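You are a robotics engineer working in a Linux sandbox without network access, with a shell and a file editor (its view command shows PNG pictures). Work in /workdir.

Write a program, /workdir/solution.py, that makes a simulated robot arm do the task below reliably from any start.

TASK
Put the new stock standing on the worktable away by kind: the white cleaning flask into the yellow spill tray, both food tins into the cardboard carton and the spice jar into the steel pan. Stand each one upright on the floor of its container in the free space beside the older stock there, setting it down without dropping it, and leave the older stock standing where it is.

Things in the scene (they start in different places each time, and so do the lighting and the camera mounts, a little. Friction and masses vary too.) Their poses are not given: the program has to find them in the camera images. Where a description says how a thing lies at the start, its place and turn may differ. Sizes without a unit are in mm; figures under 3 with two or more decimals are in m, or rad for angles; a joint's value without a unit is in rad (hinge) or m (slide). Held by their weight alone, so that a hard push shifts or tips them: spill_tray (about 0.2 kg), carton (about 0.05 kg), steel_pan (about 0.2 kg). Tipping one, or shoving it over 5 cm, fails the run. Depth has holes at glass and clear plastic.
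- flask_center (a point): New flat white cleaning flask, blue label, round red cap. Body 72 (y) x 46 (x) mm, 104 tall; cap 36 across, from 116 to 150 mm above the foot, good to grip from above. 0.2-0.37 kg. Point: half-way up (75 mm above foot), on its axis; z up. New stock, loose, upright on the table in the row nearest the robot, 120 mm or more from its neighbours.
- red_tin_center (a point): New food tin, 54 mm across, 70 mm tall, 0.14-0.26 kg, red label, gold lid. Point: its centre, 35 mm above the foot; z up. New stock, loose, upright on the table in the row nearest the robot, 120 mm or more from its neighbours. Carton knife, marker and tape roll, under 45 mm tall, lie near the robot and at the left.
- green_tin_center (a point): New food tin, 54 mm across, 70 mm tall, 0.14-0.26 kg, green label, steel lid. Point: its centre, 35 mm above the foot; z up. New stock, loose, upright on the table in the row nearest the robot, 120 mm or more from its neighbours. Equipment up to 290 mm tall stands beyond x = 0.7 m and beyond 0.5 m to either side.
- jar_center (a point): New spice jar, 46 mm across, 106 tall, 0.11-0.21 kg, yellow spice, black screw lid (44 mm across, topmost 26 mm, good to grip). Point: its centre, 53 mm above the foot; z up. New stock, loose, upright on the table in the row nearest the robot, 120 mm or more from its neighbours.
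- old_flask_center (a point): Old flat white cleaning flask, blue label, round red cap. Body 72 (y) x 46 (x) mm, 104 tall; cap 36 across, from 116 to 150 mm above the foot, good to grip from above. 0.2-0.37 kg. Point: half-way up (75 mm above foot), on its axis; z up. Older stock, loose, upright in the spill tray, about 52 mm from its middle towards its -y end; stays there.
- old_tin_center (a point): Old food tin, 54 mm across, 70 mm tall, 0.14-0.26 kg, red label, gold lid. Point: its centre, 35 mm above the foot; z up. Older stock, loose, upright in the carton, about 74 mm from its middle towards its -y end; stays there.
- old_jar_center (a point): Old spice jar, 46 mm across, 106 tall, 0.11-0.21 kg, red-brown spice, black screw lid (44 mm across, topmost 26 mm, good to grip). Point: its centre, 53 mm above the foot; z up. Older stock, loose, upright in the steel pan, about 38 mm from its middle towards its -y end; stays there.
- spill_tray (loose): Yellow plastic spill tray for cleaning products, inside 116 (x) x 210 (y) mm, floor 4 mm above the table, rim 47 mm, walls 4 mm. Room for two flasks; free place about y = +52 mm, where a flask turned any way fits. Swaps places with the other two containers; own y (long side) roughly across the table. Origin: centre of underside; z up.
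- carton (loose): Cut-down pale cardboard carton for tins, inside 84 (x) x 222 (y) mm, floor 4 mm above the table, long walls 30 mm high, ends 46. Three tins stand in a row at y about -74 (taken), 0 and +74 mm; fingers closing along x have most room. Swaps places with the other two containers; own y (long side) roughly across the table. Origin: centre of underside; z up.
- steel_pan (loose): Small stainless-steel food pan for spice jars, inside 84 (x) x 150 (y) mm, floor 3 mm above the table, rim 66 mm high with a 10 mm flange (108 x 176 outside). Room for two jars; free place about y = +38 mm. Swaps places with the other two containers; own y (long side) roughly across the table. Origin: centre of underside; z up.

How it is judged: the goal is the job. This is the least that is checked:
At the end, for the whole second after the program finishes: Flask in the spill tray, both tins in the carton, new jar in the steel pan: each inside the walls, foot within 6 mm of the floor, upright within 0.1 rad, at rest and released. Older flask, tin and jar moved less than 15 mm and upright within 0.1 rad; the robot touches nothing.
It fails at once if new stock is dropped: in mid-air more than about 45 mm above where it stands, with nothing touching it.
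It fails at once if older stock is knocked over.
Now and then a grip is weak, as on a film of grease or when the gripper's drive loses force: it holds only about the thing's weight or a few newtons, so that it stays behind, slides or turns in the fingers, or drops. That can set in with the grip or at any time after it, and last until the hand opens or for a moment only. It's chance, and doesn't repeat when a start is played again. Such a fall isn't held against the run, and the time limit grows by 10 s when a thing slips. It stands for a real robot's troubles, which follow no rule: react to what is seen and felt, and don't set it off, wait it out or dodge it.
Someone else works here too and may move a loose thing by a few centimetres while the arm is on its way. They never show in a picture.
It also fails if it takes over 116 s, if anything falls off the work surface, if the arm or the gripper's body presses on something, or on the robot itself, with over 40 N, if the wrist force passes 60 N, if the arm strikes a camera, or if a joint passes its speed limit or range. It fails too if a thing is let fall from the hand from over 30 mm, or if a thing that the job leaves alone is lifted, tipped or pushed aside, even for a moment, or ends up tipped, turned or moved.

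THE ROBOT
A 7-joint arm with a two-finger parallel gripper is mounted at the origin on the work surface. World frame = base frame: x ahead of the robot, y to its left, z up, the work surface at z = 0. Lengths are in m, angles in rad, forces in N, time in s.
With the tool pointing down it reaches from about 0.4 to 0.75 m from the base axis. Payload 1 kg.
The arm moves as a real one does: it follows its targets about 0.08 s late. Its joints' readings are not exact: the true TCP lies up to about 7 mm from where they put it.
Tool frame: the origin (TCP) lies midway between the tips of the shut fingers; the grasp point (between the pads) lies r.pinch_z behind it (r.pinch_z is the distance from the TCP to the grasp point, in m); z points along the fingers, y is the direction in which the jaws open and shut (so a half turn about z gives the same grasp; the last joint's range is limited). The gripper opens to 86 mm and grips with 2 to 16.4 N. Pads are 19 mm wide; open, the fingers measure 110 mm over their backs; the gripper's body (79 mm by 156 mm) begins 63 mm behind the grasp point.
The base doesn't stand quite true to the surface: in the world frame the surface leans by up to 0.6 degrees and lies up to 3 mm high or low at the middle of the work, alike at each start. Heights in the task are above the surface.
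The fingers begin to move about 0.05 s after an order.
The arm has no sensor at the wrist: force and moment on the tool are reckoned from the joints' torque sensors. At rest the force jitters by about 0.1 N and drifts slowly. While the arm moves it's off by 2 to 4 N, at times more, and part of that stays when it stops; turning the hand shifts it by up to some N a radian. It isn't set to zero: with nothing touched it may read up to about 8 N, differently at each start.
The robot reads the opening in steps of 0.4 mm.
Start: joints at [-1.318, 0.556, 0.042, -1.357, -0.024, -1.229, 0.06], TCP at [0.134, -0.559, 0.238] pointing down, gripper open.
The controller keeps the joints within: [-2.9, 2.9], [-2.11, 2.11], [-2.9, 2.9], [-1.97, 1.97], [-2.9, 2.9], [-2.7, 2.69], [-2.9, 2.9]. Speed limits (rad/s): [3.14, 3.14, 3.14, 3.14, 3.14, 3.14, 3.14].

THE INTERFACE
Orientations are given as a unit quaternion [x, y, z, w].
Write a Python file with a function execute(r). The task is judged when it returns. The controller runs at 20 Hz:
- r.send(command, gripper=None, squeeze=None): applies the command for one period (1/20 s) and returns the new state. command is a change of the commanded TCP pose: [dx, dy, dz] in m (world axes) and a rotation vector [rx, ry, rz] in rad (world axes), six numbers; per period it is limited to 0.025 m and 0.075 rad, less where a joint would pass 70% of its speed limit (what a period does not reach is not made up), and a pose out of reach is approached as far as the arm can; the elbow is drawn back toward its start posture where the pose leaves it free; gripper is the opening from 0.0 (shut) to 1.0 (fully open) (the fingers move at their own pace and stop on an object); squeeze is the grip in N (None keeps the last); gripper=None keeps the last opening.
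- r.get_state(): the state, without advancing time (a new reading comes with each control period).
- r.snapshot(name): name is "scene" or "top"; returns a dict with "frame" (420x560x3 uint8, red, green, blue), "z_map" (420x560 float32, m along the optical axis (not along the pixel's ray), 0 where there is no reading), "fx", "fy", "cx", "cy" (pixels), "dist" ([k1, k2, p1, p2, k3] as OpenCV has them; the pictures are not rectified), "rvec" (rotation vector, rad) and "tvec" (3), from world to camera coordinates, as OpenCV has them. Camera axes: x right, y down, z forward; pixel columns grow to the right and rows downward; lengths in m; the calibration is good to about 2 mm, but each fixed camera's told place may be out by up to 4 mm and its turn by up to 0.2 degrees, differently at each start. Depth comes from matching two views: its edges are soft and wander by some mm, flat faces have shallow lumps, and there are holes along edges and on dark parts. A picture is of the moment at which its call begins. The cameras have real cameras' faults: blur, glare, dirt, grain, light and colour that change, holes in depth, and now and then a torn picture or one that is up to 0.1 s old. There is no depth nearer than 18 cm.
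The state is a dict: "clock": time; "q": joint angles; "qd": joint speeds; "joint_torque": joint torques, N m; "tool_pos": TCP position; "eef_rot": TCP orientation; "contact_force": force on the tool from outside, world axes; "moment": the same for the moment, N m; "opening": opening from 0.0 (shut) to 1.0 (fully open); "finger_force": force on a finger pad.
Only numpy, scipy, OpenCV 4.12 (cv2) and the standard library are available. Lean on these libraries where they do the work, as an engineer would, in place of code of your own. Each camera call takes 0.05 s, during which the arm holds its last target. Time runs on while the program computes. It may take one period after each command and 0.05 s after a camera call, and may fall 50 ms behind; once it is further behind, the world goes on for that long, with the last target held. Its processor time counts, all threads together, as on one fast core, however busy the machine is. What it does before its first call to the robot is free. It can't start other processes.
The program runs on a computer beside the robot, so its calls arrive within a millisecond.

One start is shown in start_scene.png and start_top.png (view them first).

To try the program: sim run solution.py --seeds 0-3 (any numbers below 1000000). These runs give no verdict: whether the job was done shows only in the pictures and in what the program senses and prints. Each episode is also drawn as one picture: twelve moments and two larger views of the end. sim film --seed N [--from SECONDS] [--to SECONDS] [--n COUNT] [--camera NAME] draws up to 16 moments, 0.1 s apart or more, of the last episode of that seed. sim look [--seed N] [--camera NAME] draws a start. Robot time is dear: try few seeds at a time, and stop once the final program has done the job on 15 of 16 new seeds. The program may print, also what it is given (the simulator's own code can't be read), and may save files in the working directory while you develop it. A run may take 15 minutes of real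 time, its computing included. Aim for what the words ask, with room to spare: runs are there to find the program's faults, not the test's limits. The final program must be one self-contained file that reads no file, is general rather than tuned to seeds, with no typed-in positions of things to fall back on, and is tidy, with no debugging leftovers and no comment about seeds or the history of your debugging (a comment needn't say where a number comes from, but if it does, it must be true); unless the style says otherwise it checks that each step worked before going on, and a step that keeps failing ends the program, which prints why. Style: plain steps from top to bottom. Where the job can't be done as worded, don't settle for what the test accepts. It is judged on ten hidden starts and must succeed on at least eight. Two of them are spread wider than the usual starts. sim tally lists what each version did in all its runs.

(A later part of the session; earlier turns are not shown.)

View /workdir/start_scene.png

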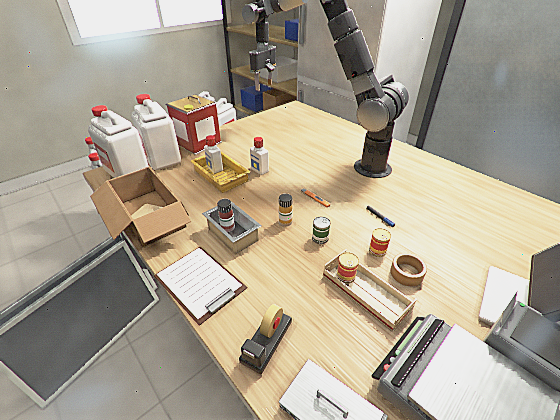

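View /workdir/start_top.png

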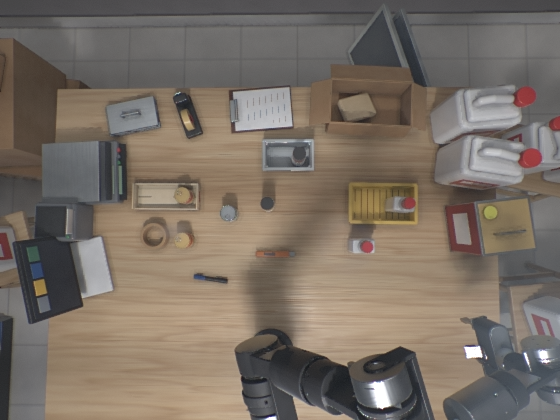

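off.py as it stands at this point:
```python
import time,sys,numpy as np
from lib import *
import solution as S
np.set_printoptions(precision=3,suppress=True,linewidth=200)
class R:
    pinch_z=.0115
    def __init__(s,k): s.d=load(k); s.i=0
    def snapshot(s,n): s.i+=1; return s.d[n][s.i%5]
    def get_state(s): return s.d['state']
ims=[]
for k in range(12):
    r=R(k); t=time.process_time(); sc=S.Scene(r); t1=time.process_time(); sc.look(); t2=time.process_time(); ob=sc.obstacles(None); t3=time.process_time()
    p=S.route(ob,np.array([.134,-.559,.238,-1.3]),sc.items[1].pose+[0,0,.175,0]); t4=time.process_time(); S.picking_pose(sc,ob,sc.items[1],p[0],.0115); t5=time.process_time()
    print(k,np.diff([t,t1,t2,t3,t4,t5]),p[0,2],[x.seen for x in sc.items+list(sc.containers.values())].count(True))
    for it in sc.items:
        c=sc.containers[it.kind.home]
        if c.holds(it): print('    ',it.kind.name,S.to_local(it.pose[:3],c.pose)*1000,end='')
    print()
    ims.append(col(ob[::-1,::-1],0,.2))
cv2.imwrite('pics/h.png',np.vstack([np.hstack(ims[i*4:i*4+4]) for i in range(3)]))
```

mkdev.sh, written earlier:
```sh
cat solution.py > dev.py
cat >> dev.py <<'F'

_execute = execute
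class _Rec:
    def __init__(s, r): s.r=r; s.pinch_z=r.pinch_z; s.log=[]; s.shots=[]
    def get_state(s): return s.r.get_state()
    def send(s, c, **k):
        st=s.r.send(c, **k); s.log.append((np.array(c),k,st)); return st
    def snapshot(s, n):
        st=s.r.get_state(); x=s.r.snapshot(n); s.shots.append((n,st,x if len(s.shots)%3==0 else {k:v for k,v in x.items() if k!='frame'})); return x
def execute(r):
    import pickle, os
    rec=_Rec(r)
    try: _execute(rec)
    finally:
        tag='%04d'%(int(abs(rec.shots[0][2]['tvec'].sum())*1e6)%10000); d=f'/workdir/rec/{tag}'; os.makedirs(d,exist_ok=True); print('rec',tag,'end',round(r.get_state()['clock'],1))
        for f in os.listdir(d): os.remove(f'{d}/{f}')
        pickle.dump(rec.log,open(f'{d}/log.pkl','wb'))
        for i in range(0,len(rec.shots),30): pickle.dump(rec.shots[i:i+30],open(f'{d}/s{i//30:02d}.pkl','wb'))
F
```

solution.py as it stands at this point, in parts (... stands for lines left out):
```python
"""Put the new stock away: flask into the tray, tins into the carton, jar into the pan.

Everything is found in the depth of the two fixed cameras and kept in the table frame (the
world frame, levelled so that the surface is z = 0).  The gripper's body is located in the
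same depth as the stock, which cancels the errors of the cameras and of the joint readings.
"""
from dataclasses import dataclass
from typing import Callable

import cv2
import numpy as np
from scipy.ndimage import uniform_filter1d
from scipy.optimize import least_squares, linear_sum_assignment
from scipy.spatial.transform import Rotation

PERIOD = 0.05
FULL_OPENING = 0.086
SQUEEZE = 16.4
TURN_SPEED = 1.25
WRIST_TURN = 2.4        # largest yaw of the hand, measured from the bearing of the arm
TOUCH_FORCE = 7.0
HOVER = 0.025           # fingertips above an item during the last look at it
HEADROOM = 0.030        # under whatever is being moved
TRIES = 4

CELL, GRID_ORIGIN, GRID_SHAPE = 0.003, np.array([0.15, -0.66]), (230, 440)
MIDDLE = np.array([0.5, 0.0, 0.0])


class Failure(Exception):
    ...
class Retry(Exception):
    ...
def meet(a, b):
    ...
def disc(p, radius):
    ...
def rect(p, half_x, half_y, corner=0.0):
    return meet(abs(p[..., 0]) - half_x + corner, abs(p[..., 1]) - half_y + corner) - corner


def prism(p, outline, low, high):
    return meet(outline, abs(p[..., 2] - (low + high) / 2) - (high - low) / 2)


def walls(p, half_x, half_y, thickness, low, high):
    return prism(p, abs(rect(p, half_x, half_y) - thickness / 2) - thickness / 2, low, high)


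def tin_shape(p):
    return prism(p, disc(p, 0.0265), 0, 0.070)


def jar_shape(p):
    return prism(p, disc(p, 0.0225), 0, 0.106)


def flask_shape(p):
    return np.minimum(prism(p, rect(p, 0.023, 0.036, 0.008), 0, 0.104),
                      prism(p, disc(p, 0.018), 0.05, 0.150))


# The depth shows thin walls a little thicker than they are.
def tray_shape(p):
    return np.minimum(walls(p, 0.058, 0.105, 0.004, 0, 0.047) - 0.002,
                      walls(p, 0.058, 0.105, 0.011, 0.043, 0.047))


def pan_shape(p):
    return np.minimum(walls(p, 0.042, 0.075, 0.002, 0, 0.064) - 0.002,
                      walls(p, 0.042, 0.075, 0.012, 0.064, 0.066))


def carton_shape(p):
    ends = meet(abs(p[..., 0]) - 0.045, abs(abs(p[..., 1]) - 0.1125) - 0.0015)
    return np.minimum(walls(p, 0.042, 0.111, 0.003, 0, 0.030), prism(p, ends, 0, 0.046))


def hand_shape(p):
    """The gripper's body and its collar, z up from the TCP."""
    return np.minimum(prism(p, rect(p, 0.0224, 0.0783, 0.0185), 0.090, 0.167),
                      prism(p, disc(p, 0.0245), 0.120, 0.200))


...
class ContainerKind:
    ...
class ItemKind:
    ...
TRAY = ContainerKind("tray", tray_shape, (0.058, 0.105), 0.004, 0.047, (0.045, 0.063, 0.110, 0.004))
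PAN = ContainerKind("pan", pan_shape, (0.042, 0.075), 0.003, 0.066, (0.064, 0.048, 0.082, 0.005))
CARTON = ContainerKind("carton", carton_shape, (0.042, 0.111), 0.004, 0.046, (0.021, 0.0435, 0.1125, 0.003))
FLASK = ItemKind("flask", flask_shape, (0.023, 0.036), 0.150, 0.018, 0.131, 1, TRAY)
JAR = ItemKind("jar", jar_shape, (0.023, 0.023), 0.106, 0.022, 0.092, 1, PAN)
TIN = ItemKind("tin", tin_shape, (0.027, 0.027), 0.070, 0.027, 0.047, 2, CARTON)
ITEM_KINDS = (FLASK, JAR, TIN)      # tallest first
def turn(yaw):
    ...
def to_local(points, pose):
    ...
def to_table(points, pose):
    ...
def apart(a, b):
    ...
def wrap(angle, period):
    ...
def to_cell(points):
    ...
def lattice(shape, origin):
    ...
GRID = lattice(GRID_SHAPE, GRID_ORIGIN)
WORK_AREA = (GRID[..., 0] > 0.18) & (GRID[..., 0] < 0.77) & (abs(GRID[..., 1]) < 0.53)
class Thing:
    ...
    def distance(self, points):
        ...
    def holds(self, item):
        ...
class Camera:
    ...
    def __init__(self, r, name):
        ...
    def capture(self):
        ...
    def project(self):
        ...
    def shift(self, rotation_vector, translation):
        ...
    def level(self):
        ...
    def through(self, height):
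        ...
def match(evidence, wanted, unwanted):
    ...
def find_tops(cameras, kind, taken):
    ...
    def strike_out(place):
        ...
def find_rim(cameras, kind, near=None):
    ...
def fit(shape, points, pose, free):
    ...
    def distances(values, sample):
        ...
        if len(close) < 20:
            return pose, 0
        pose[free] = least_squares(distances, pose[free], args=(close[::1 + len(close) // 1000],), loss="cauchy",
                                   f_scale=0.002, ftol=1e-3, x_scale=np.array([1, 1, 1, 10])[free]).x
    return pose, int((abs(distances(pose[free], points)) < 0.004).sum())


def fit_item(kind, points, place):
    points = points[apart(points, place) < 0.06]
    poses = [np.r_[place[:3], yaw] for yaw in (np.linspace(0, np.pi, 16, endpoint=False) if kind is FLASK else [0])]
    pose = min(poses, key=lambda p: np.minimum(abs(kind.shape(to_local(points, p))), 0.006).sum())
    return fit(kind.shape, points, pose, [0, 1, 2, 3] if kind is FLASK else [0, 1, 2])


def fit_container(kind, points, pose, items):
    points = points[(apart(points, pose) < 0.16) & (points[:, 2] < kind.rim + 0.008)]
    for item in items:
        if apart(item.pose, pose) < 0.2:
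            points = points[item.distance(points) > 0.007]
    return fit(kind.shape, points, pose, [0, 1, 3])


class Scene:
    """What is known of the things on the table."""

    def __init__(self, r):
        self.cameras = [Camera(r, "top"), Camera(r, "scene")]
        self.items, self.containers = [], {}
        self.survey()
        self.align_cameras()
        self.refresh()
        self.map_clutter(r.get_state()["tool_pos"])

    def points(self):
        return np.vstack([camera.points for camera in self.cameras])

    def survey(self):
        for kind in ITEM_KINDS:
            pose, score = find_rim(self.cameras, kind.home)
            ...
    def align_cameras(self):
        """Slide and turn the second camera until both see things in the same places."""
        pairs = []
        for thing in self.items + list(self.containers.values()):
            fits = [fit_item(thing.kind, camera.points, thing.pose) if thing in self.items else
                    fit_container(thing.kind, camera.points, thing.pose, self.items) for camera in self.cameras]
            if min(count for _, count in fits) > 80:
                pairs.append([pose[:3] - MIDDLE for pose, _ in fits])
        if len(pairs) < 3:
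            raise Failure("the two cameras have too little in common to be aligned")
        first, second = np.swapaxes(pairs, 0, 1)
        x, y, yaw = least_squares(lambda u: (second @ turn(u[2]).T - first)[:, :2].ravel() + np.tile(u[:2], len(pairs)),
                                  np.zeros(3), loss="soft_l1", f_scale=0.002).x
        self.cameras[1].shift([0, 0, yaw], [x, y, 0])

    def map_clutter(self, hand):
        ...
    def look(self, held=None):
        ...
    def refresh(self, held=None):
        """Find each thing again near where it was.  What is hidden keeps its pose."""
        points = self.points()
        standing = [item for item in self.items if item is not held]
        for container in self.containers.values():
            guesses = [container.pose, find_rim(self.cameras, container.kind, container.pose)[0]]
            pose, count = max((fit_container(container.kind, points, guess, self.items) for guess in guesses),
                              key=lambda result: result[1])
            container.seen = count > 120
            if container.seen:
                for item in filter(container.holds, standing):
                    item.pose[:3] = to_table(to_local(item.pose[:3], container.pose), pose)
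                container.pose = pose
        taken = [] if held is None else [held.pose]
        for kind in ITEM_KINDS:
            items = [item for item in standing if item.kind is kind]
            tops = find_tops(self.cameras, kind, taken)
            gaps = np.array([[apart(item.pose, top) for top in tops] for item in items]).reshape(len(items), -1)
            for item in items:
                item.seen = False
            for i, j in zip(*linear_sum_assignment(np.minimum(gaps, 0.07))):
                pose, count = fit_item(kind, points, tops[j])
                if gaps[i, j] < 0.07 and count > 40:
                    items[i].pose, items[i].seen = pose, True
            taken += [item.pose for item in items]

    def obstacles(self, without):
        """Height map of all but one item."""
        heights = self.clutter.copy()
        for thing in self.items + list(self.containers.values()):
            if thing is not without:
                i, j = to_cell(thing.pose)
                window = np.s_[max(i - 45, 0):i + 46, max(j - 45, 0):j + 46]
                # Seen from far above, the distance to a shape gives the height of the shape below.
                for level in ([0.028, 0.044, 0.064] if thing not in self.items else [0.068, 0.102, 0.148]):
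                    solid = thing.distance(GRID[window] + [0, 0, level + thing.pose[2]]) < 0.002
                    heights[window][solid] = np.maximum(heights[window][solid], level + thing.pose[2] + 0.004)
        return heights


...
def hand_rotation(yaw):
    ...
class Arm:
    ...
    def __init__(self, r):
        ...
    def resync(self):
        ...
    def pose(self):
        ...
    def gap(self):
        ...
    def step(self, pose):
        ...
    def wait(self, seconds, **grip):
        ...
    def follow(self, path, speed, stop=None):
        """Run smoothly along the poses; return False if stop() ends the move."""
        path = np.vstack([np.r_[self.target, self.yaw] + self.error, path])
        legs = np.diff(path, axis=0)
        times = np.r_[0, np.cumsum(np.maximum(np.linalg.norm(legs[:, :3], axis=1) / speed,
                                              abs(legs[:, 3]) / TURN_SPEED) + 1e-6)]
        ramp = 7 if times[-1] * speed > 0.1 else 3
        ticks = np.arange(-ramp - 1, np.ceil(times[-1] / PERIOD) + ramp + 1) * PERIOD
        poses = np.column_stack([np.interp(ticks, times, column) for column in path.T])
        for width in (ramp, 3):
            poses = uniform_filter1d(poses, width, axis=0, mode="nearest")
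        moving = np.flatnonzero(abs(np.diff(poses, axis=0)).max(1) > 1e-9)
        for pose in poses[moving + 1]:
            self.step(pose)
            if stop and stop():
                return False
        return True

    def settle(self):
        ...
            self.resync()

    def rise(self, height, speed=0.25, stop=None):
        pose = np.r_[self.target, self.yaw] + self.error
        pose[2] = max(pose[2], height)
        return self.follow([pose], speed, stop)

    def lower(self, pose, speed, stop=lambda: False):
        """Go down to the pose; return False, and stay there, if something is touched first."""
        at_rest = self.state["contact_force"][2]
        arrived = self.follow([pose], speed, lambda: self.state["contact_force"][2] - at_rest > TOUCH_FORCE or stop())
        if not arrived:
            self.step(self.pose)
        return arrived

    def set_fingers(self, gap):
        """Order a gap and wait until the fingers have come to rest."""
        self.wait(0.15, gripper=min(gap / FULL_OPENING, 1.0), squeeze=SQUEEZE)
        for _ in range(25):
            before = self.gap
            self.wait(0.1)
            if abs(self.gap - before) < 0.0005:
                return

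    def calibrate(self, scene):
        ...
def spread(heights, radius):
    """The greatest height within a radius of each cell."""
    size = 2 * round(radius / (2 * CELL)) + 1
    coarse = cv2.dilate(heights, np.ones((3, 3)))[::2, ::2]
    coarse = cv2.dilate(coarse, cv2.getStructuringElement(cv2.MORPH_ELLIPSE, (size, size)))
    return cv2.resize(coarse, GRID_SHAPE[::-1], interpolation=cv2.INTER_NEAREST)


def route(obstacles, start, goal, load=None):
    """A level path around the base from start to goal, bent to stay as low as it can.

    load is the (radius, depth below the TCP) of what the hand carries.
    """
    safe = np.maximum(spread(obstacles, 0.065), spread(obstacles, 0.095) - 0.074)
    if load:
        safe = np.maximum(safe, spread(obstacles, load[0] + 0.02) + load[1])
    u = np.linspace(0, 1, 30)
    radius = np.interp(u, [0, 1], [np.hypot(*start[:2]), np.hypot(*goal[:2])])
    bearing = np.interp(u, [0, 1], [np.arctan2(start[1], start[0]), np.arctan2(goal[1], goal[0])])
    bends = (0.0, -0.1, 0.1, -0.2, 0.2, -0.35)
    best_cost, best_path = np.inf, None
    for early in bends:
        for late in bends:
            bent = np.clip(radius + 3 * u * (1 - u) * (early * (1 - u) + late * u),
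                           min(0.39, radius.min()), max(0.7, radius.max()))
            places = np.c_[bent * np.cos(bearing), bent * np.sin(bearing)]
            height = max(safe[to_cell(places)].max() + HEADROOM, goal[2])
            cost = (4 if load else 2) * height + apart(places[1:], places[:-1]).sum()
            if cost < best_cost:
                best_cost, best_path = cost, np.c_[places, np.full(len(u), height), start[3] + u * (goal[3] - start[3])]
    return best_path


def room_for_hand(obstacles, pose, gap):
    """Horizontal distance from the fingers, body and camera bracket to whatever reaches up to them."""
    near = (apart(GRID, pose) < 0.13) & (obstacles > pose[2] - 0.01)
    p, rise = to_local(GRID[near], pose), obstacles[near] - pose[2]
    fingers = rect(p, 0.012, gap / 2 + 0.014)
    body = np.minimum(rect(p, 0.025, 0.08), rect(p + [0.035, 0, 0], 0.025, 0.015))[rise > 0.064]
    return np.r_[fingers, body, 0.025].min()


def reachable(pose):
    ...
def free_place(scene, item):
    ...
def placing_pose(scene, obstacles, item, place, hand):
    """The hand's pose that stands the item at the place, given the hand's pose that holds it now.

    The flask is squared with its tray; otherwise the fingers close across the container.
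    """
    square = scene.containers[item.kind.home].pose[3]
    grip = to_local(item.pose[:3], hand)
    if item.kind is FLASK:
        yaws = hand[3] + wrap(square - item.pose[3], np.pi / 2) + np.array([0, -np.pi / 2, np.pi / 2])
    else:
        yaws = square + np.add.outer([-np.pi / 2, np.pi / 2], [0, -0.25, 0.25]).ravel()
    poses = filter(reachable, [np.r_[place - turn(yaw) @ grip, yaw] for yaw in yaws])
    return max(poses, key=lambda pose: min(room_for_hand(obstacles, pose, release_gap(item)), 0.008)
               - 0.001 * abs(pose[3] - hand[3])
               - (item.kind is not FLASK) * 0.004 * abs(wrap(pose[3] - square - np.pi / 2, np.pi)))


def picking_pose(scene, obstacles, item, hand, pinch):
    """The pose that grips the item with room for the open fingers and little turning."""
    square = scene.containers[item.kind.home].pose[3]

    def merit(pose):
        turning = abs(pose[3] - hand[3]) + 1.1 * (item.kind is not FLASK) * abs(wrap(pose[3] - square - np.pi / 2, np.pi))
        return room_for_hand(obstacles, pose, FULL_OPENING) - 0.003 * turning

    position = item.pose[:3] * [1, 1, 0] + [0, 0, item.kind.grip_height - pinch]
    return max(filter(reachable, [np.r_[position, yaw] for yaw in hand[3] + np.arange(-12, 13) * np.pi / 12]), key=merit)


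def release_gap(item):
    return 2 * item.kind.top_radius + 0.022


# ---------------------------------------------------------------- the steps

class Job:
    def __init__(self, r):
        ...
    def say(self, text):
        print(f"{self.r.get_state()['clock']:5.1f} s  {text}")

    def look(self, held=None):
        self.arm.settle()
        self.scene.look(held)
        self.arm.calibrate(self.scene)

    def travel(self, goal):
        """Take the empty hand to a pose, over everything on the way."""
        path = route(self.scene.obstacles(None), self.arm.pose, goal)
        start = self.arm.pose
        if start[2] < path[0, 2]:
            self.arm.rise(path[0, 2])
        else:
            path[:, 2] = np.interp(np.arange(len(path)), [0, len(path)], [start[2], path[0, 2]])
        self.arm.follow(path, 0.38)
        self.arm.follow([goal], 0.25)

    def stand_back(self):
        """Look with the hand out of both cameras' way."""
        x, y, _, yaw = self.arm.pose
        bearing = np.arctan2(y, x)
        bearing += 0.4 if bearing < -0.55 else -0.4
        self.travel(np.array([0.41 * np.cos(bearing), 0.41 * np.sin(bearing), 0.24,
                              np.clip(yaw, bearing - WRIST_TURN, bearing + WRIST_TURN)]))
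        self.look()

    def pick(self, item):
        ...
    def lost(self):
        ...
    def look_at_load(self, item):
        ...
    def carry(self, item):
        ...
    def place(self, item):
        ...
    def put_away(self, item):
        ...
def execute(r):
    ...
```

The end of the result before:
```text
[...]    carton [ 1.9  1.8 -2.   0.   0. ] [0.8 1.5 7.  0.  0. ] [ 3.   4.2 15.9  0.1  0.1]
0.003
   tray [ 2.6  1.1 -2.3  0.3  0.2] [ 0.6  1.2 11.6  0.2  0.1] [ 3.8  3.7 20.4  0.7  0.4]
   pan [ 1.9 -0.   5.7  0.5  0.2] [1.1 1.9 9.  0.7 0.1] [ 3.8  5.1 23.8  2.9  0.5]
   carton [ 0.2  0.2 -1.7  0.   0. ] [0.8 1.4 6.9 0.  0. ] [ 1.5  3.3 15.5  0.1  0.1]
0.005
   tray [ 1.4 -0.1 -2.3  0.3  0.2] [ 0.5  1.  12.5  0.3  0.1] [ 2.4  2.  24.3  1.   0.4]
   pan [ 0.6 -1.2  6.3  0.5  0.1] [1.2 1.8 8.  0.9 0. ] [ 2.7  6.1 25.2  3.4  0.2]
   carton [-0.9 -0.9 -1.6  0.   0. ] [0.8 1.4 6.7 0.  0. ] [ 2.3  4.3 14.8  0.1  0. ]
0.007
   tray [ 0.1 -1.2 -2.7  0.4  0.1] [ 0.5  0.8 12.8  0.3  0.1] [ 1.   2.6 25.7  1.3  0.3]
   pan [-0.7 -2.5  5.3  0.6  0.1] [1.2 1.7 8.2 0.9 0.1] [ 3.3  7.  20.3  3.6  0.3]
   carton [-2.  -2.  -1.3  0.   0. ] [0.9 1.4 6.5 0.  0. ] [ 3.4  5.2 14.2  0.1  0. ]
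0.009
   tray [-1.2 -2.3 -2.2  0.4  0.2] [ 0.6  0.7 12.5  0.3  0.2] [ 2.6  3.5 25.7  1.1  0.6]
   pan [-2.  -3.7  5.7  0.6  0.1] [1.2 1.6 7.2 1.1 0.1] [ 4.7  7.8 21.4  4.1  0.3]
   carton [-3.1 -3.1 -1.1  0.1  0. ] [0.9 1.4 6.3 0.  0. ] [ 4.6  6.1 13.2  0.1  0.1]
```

```bash
cd /workdir; python3 - <<'E'
s=open('solution.py').read()
def sub(a,b,new):
    global s
    i=s.index(a); j=s.index(b,i) if b else len(s); s=s[:i]+new+s[j:]
def rep(a,b):
    global s
    assert s.count(a)==1,(a,s.count(a)); s=s.replace(a,b)
sub("def walls(","def tin_shape",'''def walls(p, half_x, half_y, height, flange=0.0):
    """Four walls without thickness, and a flange around their top."""
    outline = rect(p, half_x, half_y)
    return np.minimum(prism(p, abs(outline), 0, height),
                      prism(p, abs(outline - flange / 2) - flange / 2, height, height))


''')
sub("# The depth shows thin","def hand_shape",'''def tray_shape(p):
    return walls(p, 0.060, 0.107, 0.047, 0.009)


def pan_shape(p):
    return walls(p, 0.043, 0.076, 0.066, 0.011)


def carton_shape(p):
    ends = meet(abs(p[..., 0]) - 0.044, abs(abs(p[..., 1]) - 0.1125))
    return np.minimum(walls(p, 0.0435, 0.1125, 0.030), prism(p, ends, 0, 0.046))


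''')
sub("def fit_item","class Scene",'''def fit_item(kind, points, place):
    points = points[apart(points, place) < 0.06]
    if kind is not FLASK:
        return fit(kind.shape, points, np.r_[place[:3], 0], [0, 1, 2])
    rough = min((np.r_[place[:3], yaw] for yaw in np.arange(0, np.pi, 0.2)),
                key=lambda pose: np.minimum(abs(kind.shape(to_local(points, pose))), 0.006).sum())
    # Two sides of the flask look much the same a quarter turn on.
    return most_points(fit(kind.shape, points, rough + [0, 0, 0, yaw], [0, 1, 2, 3]) for yaw in (0, np.pi / 2))


def fit_container(kind, cameras, pose, items):
    parts = []
    for camera in cameras:
        points = camera.points[(apart(camera.points, pose) < 0.16) & (camera.points[:, 2] < kind.rim + 0.008)]
        for item in items:
            if apart(item.pose, pose) < 0.2:
                points = points[item.distance(points) > 0.007]
        sight = points - camera.origin
        parts.append(points + WALL_DEPTH * sight / np.linalg.norm(sight, axis=1, keepdims=True) * [1, 1, 0])
    return fit(kind.shape, np.vstack(parts), pose, [0, 1, 3])


def most_points(fits):
    return max(fits, key=lambda result: result[1])


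''')
rep("fit_container(thing.kind, camera.points, thing.pose","fit_container(thing.kind, [camera], thing.pose")
sub("            pose, count = max((fit_container","            container.seen",'''            pose, count = most_points(fit_container(container.kind, self.cameras, guess, self.items) for guess in guesses)
''')
rep("TRIES = 4\n","TRIES = 4\nWALL_DEPTH = 0.0045     # from where the depth shows a wall to its middle, along the line of sight\n")
rep("TOUCH_FORCE = 7.0\n","ACCELERATION = 0.8\n")
rep("+ thing.pose[2]]) < 0.002","+ thing.pose[2]]) < 0.003")
rep("        ramp = 7 if times[-1] * speed > 0.1 else 3\n","        peak = min(speed, np.sqrt(ACCELERATION * speed * times[-1]))\n        times *= speed / peak\n        ramp = int(peak / ACCELERATION / PERIOD) // 2 * 2 + 1\n")
sub("    def lower(","    def set_fingers",'''    def lower(self, pose, speed, force, stop=lambda: False):
        """Go down to the pose; return False, and stay there, if something pushes back first."""
        at_rest = self.state["contact_force"][2]
        arrived = self.follow([pose], speed, lambda: self.state["contact_force"][2] - at_rest > force or stop())
        if not arrived:
            self.step(self.pose)
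        return arrived

''')
sub("def route(","def room_for_hand",'''def route(obstacles, start, goal, load=None):
    """A path around the base from start to goal that bends past obstacles and climbs over the rest.

    load is the (radius, depth below the TCP) of what the hand carries.
    """
    safe = np.maximum(spread(obstacles, 0.065), spread(obstacles, 0.095) - 0.074)
    if load:
        safe = np.maximum(safe, spread(obstacles, load[0] + 0.012) + load[1])
    u = np.linspace(0, 1, 60)
    radius = np.interp(u, [0, 1], [np.hypot(*start[:2]), np.hypot(*goal[:2])])
    bearing = np.interp(u, [0, 1], [np.arctan2(start[1], start[0]), np.arctan2(goal[1], goal[0])])
    bends = (0.0, -0.07, 0.07, -0.15, 0.15, -0.25, -0.4) if load else (0.0, -0.1)
    options = []
    for early, late in product(bends, bends):
        bent = np.clip(radius + 3 * u * (1 - u) * (early * (1 - u) + late * u),
                       min(0.39, radius.min()), max(0.7, radius.max()))
        places = np.c_[bent * np.cos(bearing), bent * np.sin(bearing)]
        legs, needed = np.r_[0, apart(places[1:], places[:-1])], safe[to_cell(places)]
        options.append((legs @ (1 + (30 if load else 3) * (needed - safe.min())), places, legs.cumsum(), needed))
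    _, places, along, needed = min(options, key=lambda option: option[0])
    needed = needed + HEADROOM
    needed[[0, -1]] = np.maximum(needed[[0, -1]], [start[2], goal[2]])
    # Be at each height a little early, and climb no steeper than one in one.
    heights = (needed - np.maximum(abs(along - along[:, None]) - 0.02, 0)).max(1)
    if not load:
        heights = np.minimum(np.maximum.accumulate(heights), np.maximum.accumulate(heights[::-1])[::-1])
    return np.c_[places, heights, start[3] + u * (goal[3] - start[3])]


''')
rep("from dataclasses import dataclass\n","from dataclasses import dataclass\nfrom itertools import product\n")
sub("def release_gap","# ------",'''def gap_around(item, play):
    return 2 * item.kind.top_radius + play


''')
s=s.replace("release_gap(item)","gap_around(item, RELEASE_PLAY)")
rep("room_for_hand(obstacles, pose, FULL_OPENING)","room_for_hand(obstacles, pose, gap_around(item, GRIP_PLAY))")
rep("[0, 0, item.kind.grip_height - pinch]","[0, 0, scene.ground(item) + item.kind.grip_height - pinch]")
rep("HEADROOM = ","GRIP_PLAY = 0.032       # how much wider than an item the fingers stand before they grip it\nRELEASE_PLAY = 0.024    # and after they have let go\nHEADROOM = ")
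rep("    def obstacles(self",'''    def ground(self, item):
        """The height of the surface under an item."""
        return max([box.kind.floor for box in self.containers.values() if box.holds(item)], default=0.0)

    def search(self, item):
        """Find an item standing anywhere in the latest look."""
        tops = find_tops(self.cameras, item.kind, [other.pose for other in self.items if other is not item])
        for top in sorted(tops, key=lambda top: apart(top, item.pose)):
            pose, count = fit_item(item.kind, self.points(), top)
            if count > 100:
                item.pose, item.seen = pose, True
                return

    def obstacles(self''')
sub("    def travel(","    def stand_back",'''    def travel(self, goal):
        """Take the empty hand to a pose, over everything on the way."""
        path = route(self.scene.obstacles(None), self.arm.pose, goal)
        if path[0, 2] > self.arm.pose[2] + 0.005:
            self.arm.rise(path[0, 2])
        self.arm.follow(path, 0.38)
        self.arm.follow([goal], 0.25)

''')
sub("    def pick(",None,'''    def find(self, item):
        self.stand_back()
        if not item.seen:
            self.scene.search(item)
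        if not item.seen:
            raise Failure(f"the {item.kind.name} cannot be found standing anywhere")

    def hover(self, item):
        """Bring the open hand over the item where it is now; return the pose that grips it."""
        arm, scene = self.arm, self.scene
        arm.wait(PERIOD, gripper=gap_around(item, GRIP_PLAY) / FULL_OPENING)
        for _ in range(TRIES):
            grip = picking_pose(scene, scene.obstacles(item), item, arm.pose, self.r.pinch_z)
            above = np.r_[grip[:2], item.kind.height + HOVER, grip[3]]
            self.travel(above)
            self.look()
            if not item.seen:
                self.find(item)
                self.travel(above)
                arm.settle()
            if apart(item.pose, grip) < 0.01:
                return np.r_[item.pose[:2], grip[2:]]
            self.say(f"the {item.kind.name} has been moved")
        raise Retry("it does not stay in its place")

    def pick(self, item):
        arm, kind = self.arm, item.kind
        grip = self.hover(item)
        arm.follow([np.r_[grip[:2], kind.height + 0.015, grip[3]]], 0.1)
        arm.wait(0.1)
        if not arm.lower(grip, 0.08, 7.0):
            raise Retry("the fingers met something on the way down")
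        arm.wait(0.1)
        arm.set_fingers(0.0)
        self.width = arm.gap
        if abs(self.width - 2 * kind.top_radius) > 0.005:
            raise Retry(f"the fingers closed to {self.width * 1000:.0f} mm")
        if arm.state["finger_force"] < SQUEEZE / 2:
            raise Retry("the grip is weak")
        item.pose[2] = self.scene.ground(item)
        self.grip = np.r_[to_local(item.pose[:3], arm.pose), item.pose[3] - arm.pose[3]]
        first_depth, start = self.grip[2], arm.pose
        arm.rise(start[2] + 0.018, 0.06)
        self.look_at_load(item)
        slid = first_depth - self.grip[2]
        if slid > 0.007 or arm.state["finger_force"] < SQUEEZE / 2:
            arm.lower(start + [0, 0, min(slid, 0.018) - 0.002, 0], 0.03, 4.5)
            raise Retry(f"the grip is weak: it slid {slid * 1000:.0f} mm in the fingers")

    def lost(self):
        return self.arm.gap < self.width - 0.003

    def track(self, item):
        """Give the item the pose that follows from the hand's, and check that it is still held."""
        item.pose = np.r_[to_table(self.grip[:3], self.arm.pose), self.grip[3] + self.arm.pose[3]]
        if self.lost():
            raise Retry("it slipped out of the fingers")

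    def look_at_load(self, item):
        """Look again, and measure how the item hangs in the hand."""
        arm, kind = self.arm, item.kind
        self.track(item)
        self.look(item)
        self.track(item)
        points = self.scene.points()
        points = points[apart(points, item.pose) < 0.06]
        x, y, z = to_local(points, arm.pose).T
        top = z[(np.hypot(x, y) < kind.top_radius - 0.006) & (z > -0.015) & (z < self.grip[2] + kind.height + 0.008)]
        dbg = np.median(top) - kind.height - self.grip[2] if len(top) else np.nan
        if len(top) >= 8:
            self.grip[2] = min(self.grip[2], np.median(top) - kind.height + 0.003)
            self.track(item)
        fingers = (abs(x) < 0.014) & (abs(y) > self.width / 2 - 0.004) & (z > -0.004)
        pose, count = fit(kind.shape, points[(z < 0.07) & ~fingers], item.pose, [0, 1, 3] if kind is FLASK else [0, 1])
        self.say(f"load {count} {np.round((pose - item.pose) * 1000, 1)} top {len(top)} {dbg * 1000:.1f} foot {pose[2]*1000:.0f} err {np.round(arm.error[:3] * 1000, 1)} gap {self.width*1000:.1f} {arm.gap*1000:.1f}")
        if count > 60:
            self.grip = np.r_[to_local(pose[:3], arm.pose), pose[3] - arm.pose[3]]
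            self.track(item)

    def carry(self, item):
        """Bring the item over its place."""
        arm, scene, kind = self.arm, self.scene, item.kind
        obstacles = scene.obstacles(item)
        goal = placing_pose(scene, obstacles, item, free_place(scene, item), arm.pose)
        radius = np.hypot(*kind.half) if kind is FLASK else kind.half[0]
        path = route(obstacles, arm.pose, goal + [0, 0, kind.home.rim + 0.015, 0], (radius, -self.grip[2]))
        if arm.rise(path[0, 2], 0.15, self.lost):
            arm.follow(path, 0.22, self.lost)
        self.track(item)

    def place(self, item):
        """Look again at the container, then lower the item until it stands on the floor."""
        arm, scene, kind = self.arm, self.scene, item.kind
        for _ in range(TRIES):
            self.look_at_load(item)
            goal = placing_pose(scene, scene.obstacles(item), item, free_place(scene, item), arm.pose)
            above = np.r_[goal[:2], max(arm.pose[2], goal[2] + kind.home.rim + 0.008), goal[3]]
            if apart(goal, arm.pose) > 0.012:
                self.say(f"the place in the {kind.home.name} has shifted")
                self.carry(item)
                continue
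            arm.follow([above], 0.1)
            arm.wait(0.1)
            if arm.lower(goal + [0, 0, 0.01, 0], 0.1, 7.0, self.lost):
                arm.wait(0.1)
                self.say(f"free {arm.lower(goal - [0, 0, 0.008, 0], 0.025, 4.5, self.lost)}")
            self.track(item)
            self.say(f"down {(arm.pose[2] - goal[2]) * 1000:.1f}")
            if arm.pose[2] < goal[2] + 0.018:
                return
            self.say(f"the {kind.name} met something above the floor")
            arm.rise(above[2], 0.1, self.lost)
        raise Failure(f"the {kind.name} cannot be lowered into the {kind.home.name}")

    def let_go(self, item):
        self.arm.set_fingers(max(self.arm.gap, gap_around(item, RELEASE_PLAY)))
        self.arm.rise(item.kind.height + HOVER + 0.015, 0.2)

    def is_put_away(self, item):
        """It stands in its container, and leaves room for any that is still to come."""
        container = self.scene.containers[item.kind.home]
        if not (item.seen and container.holds(item) and item.pose[2] < container.kind.floor + 0.006):
            return False
        self.say(f"placed {np.round(to_local(item.pose[:3], container.pose) * 1000, 1)} wanted {np.round(to_local(free_place(self.scene, item), container.pose) * 1000, 1)}")
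        return (all(container.holds(other) for other in self.scene.items if other.kind is item.kind)
                or apart(item.pose, free_place(self.scene, item)) < 0.018)

    def put_away(self, item):
        for _ in range(TRIES):
            try:
                self.pick(item)
                self.carry(item)
                self.place(item)
            except Retry as reason:
                self.say(f"{item.kind.name}: {reason}")
            self.let_go(item)
            self.look()
            if not item.seen:
                self.find(item)
            if self.is_put_away(item):
                self.say(f"the {item.kind.name} stands in the {item.kind.home.name}")
                return
        raise Failure(f"the {item.kind.name} could not be put away in {TRIES} tries")


def execute(r):
    try:
        job = Job(r)
        scene = job.scene
        for kind in ITEM_KINDS:
            new = [item for item in scene.items if item.kind is kind and not scene.containers[kind.home].holds(item)]
            for item in sorted(new, key=lambda item: apart(item.pose, job.arm.pose)):
                job.put_away(item)
        job.stand_back()
        job.say("all new stock is put away")
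    except Failure as reason:
        print(f"Stopped: {reason}")
''')
open('solution.py','w').write(s)
E
OMP_NUM_THREADS=1 python3 off.py | head -8; sh mkdev.sh;  time sim run dev.py --seeds 4-9
```

```text
0 [1.28  0.304 0.019 0.007 0.035] 0.23800000548362732 10
     flask [ -5.782 -49.568   1.959]     jar [ -3.852 -36.3     2.492]     tin [  0.711 -75.538   1.256]
1 [1.232 0.321 0.019 0.006 0.034] 0.23800000548362732 10
     flask [  3.688 -55.192   2.479]     jar [ -2.523 -38.387   2.654]     tin [ -1.665 -76.389   1.327]
2 [1.372 0.398 0.023 0.007 0.034] 0.23800000548362732 10
     flask [  4.266 -46.685   3.142]     jar [  4.67  -35.81    1.086]     tin [  6.525 -77.37    0.852]
3 [1.445 0.379 0.021 0.006 0.039] 0.23800000548362732 10
     flask [  0.995 -52.105   2.866]     jar [ -1.752 -34.566   1.357]     tin [  2.326 -74.897   0.614]
seed 4: ran (53.83 s, 2.88 s of it while the program computed)
  peaks (forces smoothed over 0.04 s; joint_speed as a share of its limit): {'wrist_N': 9.13, 'joint_speed': 0.45}
  printed:
      7.7 s  load 996 [  0.2   2.5   0.  -23.5] top 16 -0.5 foot 18 err [ 3.1 -0.3 -4.4] gap 35.9 35.9
     10.8 s  load 2313 [-0.3  0.7  0.  -5.2] top 81 -0.6 foot 179 err [ 4.3 -1.8 -6.2] gap 35.9 35.9
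     13.7 s  free False
     13.7 s  down -0.9
     15.4 s  placed [-0.6 48.4  2.1] wanted [ 0.  46.9  4. ]
     15.4 s  the flask stands in the tray
     21.4 s  load 233 [2.2 0.3 0.  0. ] top 25 1.7 foot 17 err [ 0.6 -2.  -2.7] gap 43.8 43.8
     23.9 s  load 288 [ 0.3 -0.4  0.   0. ] top 30 0.8 foot 97 err [-1.3 -2.3 -2.1] gap 43.8 43.8
     26.1 s  free False
     26.1 s  down -0.9
     27.8 s  placed [-0.6 29.6  0.4] wanted [ 0.  32.3  3. ]
     27.8 s  the jar stands in the pan
     32.9 s  load 250 [ 2.7 -1.   0.   0. ] top 55 -2.4 foot 18 err [ 1.6 -1.7 -3.3] gap 53.8 53.8
     35.7 s  load 517 [-1.4  1.1  0.   0. ] top 144 -2.3 foot 62 err [ 2.7 -2.  -4.9] gap 53.8 53.8
     37.4 s  free False
     37.4 s  down -0.5
     39.2 s  placed [ 1.9 66.3  0. ] wanted [ 0.  66.3  4. ]
     39.2 s  the tin stands in the carton
     44.0 s  load 263 [-0.8 -0.5  0.   0. ] top 3 -0.2 foot 16 err [ 2.7 -1.4 -4.9] gap 53.8 53.8
     46.3 s  load 467 [2.9 0.2 0.  0. ] top 127 -2.2 foot 69 err [ 1.6 -1.8 -4.8] gap 53.8 53.8
     48.4 s  free False
     48.4 s  down -1.5
     50.1 s  placed [-0.3 -5.2  0.2] wanted [-0.  -4.9  4. ]
     50.1 s  the tin stands in the carton
     52.4 s  all new stock is put away
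    rec 1500 end 52.4
seed 5: ran (67.43 s, 3.98 s of it while the program computed)
  peaks (forces smoothed over 0.04 s; joint_speed as a share of its limit): {'wrist_N': 8.15, 'joint_speed': 0.34}
  printed:
      7.1 s  load 719 [ 1.6  3.6  0.  47.4] top 19 -1.4 foot 18 err [ 2.4 -0.5 -2.9] gap 35.9 35.9
      9.8 s  load 731 [ -2.    1.4   0.  -21.4] top 17 -0.1 foot 138 err [ 0.7 -1.7 -3.5] gap 35.9 35.9
     12.3 s  free False
     12.3 s  down -0.8
     14.1 s  placed [ 0.5 45.3  2.5] wanted [-0. 47.  4.]
     14.1 s  the flask stands in the tray
     19.6 s  load 541 [ 1.1 -0.1  0.   0. ] top 68 1.1 foot 18 err [ 5.4  0.9 -4.9] gap 44.1 44.1
     22.0 s  load 501 [ 1.4 -2.2  0.   0. ] top 62 -0.9 foot 100 err [ 3.3 -1.  -3.8] gap 44.1 44.1
     24.2 s  free False
     24.2 s  down -0.0
     25.9 s  placed [ 0.  32.7  1.8] wanted [ 0.  32.5  3. ]
     25.9 s  the jar stands in the pan
     30.9 s  load 361 [ 3.4 -0.7  0.   0. ] top 117 -19.4 foot 1 err [ 5.2  2.3 -3.5] gap 53.8 53.8
     31.1 s  tin: the grip is weak: it slid 16 mm in the fingers
     36.9 s  load 416 [ 2.2 -1.1  0.   0. ] top 94 -1.9 foot 18 err [ 6.2  2.2 -4. ] gap 53.8 53.8
     39.5 s  load 623 [ 0.9 -1.4  0.   0. ] top 227 -1.7 foot 63 err [ 6.4 -0.3 -4.8] gap 53.8 53.8
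     41.3 s  free False
     41.3 s  down -0.9
     43.0 s  placed [ 0.9 68.9  1.3] wanted [-0.  68.2  4. ]
     43.0 s  the tin stands in the carton
     49.2 s  load 216 [ 5.2 -0.4  0.   0. ] top 43 -22.1 foot -1 err [-2.6 -0.1 -2.5] gap 54.2 53.8
     49.4 s  tin: the grip is weak: it slid 19 mm in the fingers
     55.1 s  load 244 [ 2.8 -0.2  0.   0. ] top 39 -4.2 foot 18 err [-2.1 -0.5 -2.1] gap 53.8 53.8
     59.6 s  load 639 [0.6 3.3 0.  0. ] top 276 -2.8 foot 101 err [ 5.1  0.2 -4.5] gap 53.8 53.8
     61.9 s  free False
     61.9 s  down 0.1
     63.7 s  placed [ 2.6 -1.4  1.6] wanted [ 0.  -0.9  4. ]
     63.7 s  the tin stands in the carton
     66.0 s  all new stock is put away
    rec 8993 end 66.0
seed 6: ran (54.34 s, 2.94 s of it while the program computed)
  peaks (forces smoothed over 0.04 s; joint_speed as a share of its limit): {'wrist_N': 7.0, 'joint_speed': 0.33}
  printed:
      7.1 s  load 737 [-0.6  2.8  0.   5.7] top 22 -0.7 foot 18 err [ 2.4 -3.7 -3.4] gap 35.9 35.9
     10.5 s  load 766 [ 2.3 -1.3  0.  15. ] top 15 -1.5 foot 141 err [-0.2 -3.8 -1.1] gap 35.9 35.9
     13.0 s  free False
     13.0 s  down 0.2
     14.7 s  placed [-1.  43.9  3.6] wanted [ 0.  54.3  4. ]
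     14.7 s  the flask stands in the tray
     20.0 s  load 383 [1.  0.4 0.  0. ] top 40 0.7 foot 17 err [ 3.1 -3.  -3.2] gap 43.8 43.8
     22.4 s  load 437 [ 0.2 -0.2  0.   0. ] top 56 -0.4 foot 99 err [ 2.7 -3.5 -2. ] gap 43.8 43.8
     24.4 s  free False
     24.4 s  down -0.2
     26.1 s  placed [ 0.3 27.1  2.6] wanted [ 0.  29.5  3. ]
     26.1 s  the jar stands in the pan
     31.4 s  load 170 [ 1.9 -1.   0.   0. ] top 40 -5.5 foot 16 err [-0.2 -4.9 -0.7] gap 53.8 53.8
     35.7 s  load 597 [0.8 4.  0.  0. ] top 188 0.8 foot 61 err [ 3.8 -1.7 -5.1] gap 53.8 53.8
     37.8 s  free False
     37.8 s  down -3.8
     39.6 s  placed [ 1.6 67.9  1.6] wanted [-0. 67.  4.]
     39.6 s  the tin stands in the carton
     44.5 s  load 425 [0.8 1.  0.  0. ] top 111 -0.9 foot 17 err [ 3.3 -0.5 -3.7] gap 53.8 53.8
     47.0 s  load 423 [ 1.7 -1.4  0.   0. ] top 106 -1.1 foot 70 err [ 3.1 -2.8 -3.2] gap 53.8 53.8
     48.9 s  free False
     48.9 s  down -2.1
     50.7 s  placed [ 1.3 -3.   2.1] wanted [ 0.  -3.2  4. ]
     50.7 s  the tin stands in the carton
     52.9 s  all new stock is put away
    rec 9724 end 52.9
seed 7: ran (55.76 s, 3.01 s of it while the program computed)
  peaks (forces smoothed over 0.04 s; joint_speed as a share of its limit): {'wrist_N': 10.23, 'joint_speed': 0.43}
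  printed:
      7.7 s  load 1152 [-0.3  2.8  0.  -2.5] top 22 0.2 foot 18 err [ 3.7 -2.7 -4.2] gap 35.9 35.9
     11.9 s  load 760 [ 1.  -2.8  0.  12.9] top 15 0.4 foot 142 err [ 2.2 -4.  -0.8] gap 35.9 35.9
     14.4 s  free False
     14.4 s  down 0.5
     16.1 s  placed [-2.  43.3  3.9] wanted [ 0.  44.8  4. ]
     16.1 s  the flask stands in the tray
     20.7 s  load 299 [1.2 0.4 0.  0. ] top 34 1.6 foot 17 err [ 2.9 -4.2 -2.3] gap 43.8 43.8
     25.0 s  load 1031 [0.3 2.1 0.  0. ] top 150 0.9 foot 137 err [ 4.1 -1.  -3.2] gap 43.8 43.8
     27.5 s  free False
     27.5 s  down -0.2
     29.2 s  placed [-0.8 32.9  2.5] wanted [ 0.  30.7  3. ]
     29.2 s  the jar stands in the pan
     34.5 s  load 361 [-0.3  0.7  0.   0. ] top 80 -0.3 foot 16 err [ 4.6 -3.4 -3.3] gap 53.8 53.8
     36.6 s  load 447 [2.5 0.3 0.  0. ] top 121 0.1 foot 66 err [ 3.4 -3.4 -3. ] gap 53.8 53.8
     38.3 s  free False
     38.3 s  down -1.1
     40.1 s  placed [ 0.7 67.6  0.7] wanted [-0.  67.6  4. ]
     40.1 s  the tin stands in the carton
     45.3 s  load 282 [2.2 0.4 0.  0. ] top 50 0.3 foot 17 err [ 3.3 -4.9 -3.3] gap 53.8 53.8
     47.8 s  load 344 [ 1.8 -1.   0.   0. ] top 90 -0.9 foot 104 err [ 3.2 -3.6 -3.3] gap 53.8 53.8
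     50.3 s  free False
     50.3 s  down -0.8
     52.1 s  placed [ 1.9 -2.5  2.4] wanted [-0.  -2.9  4. ]
     52.1 s  the tin stands in the carton
     54.4 s  all new stock is put away
    rec 0969 end 54.4
seed 8: ran (53.3 s, 3.0 s of it while the program computed)
  peaks (forces smoothed over 0.04 s; joint_speed as a share of its limit): {'wrist_N': 8.82, 'joint_speed': 0.35}; upsets: ['flask was moved 16 mm at 4.0 s']
  printed:
      5.2 s  the flask has been moved
      9.1 s  load 1123 [  0.9   1.7   0.  -31.5] top 22 0.6 foot 17 err [ 5.4  0.1 -3.8] gap 35.9 35.9
     12.2 s  load 1972 [ 0.8 -1.9  0.  23.5] top 58 0.8 foot 135 err [ 5.9 -1.5 -5. ] gap 35.9 35.9
     14.7 s  free False
     14.7 s  down -1.3
     16.5 s  placed [ 1.5 47.9  2.6] wanted [-0.  45.8  4. ]
     16.5 s  the flask stands in the tray
     21.5 s  load 437 [ 1.8 -0.4  0.   0. ] top 48 -0.7 foot 18 err [ 4.3 -2.4 -4. ] gap 43.8 43.8
     23.6 s  load 621 [0.8 1.6 0.  0. ] top 80 0.4 foot 99 err [ 4.6 -2.9 -3.5] gap 43.8 43.8
     25.7 s  free False
     25.7 s  down 0.6
     27.4 s  placed [ 0.5 30.   2.2] wanted [ 0.  30.1  3. ]
     27.4 s  the jar stands in the pan
     32.4 s  load 277 [ 1.7 -0.3  0.   0. ] top 64 -0.4 foot 17 err [ 3.8 -3.7 -3. ] gap 53.8 53.8
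     34.6 s  load 299 [-0.8 -0.1  0.   0. ] top 54 0.4 foot 80 err [ 2.5 -3.9 -1.6] gap 53.8 53.8
     37.0 s  free False
     37.0 s  down -1.0
     38.8 s  placed [ 2.2 67.1 -0. ] wanted [ 0.  67.6  4. ]
     38.8 s  the tin stands in the carton
     43.4 s  load 208 [ 0.9 -0.5  0.   0. ] top 43 -0.8 foot 16 err [ 3.3 -4.7 -2.6] gap 53.8 53.8
     45.5 s  load 251 [-1.2  0.5  0.   0. ] top 49 -1.6 foot 105 err [ 2.  -4.4 -1.6] gap 53.8 53.8
     47.8 s  free False
     47.8 s  down -1.0
     49.5 s  placed [ 2.  -2.5  2.2] wanted [ 0.  -3.2  4. ]
     49.5 s  the tin stands in the carton
     51.9 s  all new stock is put away
    rec 3207 end 51.9
seed 9: ran (57.93 s, 2.98 s of it while the program computed)
  peaks (forces smoothed over 0.04 s; joint_speed as a share of its limit): {'wrist_N': 7.63, 'joint_speed': 0.37}; upsets: ['flask was moved 22 mm at 3.5 s']
  printed:
      4.8 s  the flask has been moved
      8.9 s  load 874 [ 0.  -0.2  0.  22. ] top 22 0.8 foot 16 err [10.4  0.1 -5.3] gap 35.9 35.9
     11.9 s  load 707 [ 0.8 -0.9  0.  19.9] top 19 0.4 foot 141 err [ 7.3 -0.4 -3. ] gap 35.9 35.9
     14.5 s  free False
     14.5 s  down -0.7
     16.2 s  placed [-2.3 43.8  1.6] wanted [ 0.  45.6  4. ]
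     16.2 s  the flask stands in the tray
     20.9 s  load 279 [1.2 1.3 0.  0. ] top 26 -0.9 foot 17 err [ 8.4 -0.5 -3.1] gap 43.8 43.8
     24.6 s  load 952 [-0.3  0.6  0.   0. ] top 161 0.5 foot 136 err [11.9  1.2 -5.1] gap 43.8 43.8
     27.2 s  free False
     27.2 s  down -1.4
     28.9 s  placed [ 0.7 32.3  1.9] wanted [-0.  32.7  3. ]
     28.9 s  the jar stands in the pan
     33.8 s  load 423 [ 0.5 -0.7  0.   0. ] top 81 -1.9 foot 17 err [11.9  3.1 -4. ] gap 53.8 53.8
     37.1 s  load 421 [ 0.9 -1.8  0.   0. ] top 124 -2.1 foot 78 err [ 9.8 -1.4 -4.9] gap 53.8 53.8
     39.2 s  free False
     39.2 s  down -1.6
     41.0 s  placed [ 1.1 69.1  0.7] wanted [-0.  68.2  4. ]
     41.0 s  the tin stands in the carton
     46.6 s  load 188 [ 1.5 -1.   0.   0. ] top 36 -5.6 foot 15 err [ 4.9 -1.2 -2.4] gap 53.8 53.8
     50.3 s  load 410 [0.1 0.4 0.  0. ] top 110 -1.7 foot 102 err [ 8.8 -0.5 -4.2] gap 53.8 53.8
     52.4 s  free False
     52.4 s  down -1.6
     54.1 s  placed [-0.8 -2.1  0.6] wanted [ 0.  -1.1  4. ]
     54.1 s  the tin stands in the carton
     56.5 s  all new stock is put away
    rec 1434 end 56.5
seed 4 drawn, picture: /workdir/pics/film_34_4.png
seed 5 drawn, picture: /workdir/pics/film_34_5.png
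seed 6 drawn, picture: /workdir/pics/film_34_6.png
seed 7 drawn, picture: /workdir/pics/film_34_7.png
seed 8 drawn, picture: /workdir/pics/film_34_8.png
seed 9 drawn, picture: /workdir/pics/film_34_9.png
6 run

real	5m41.919s
user	0m0.026s
sys	0m0.016s
```

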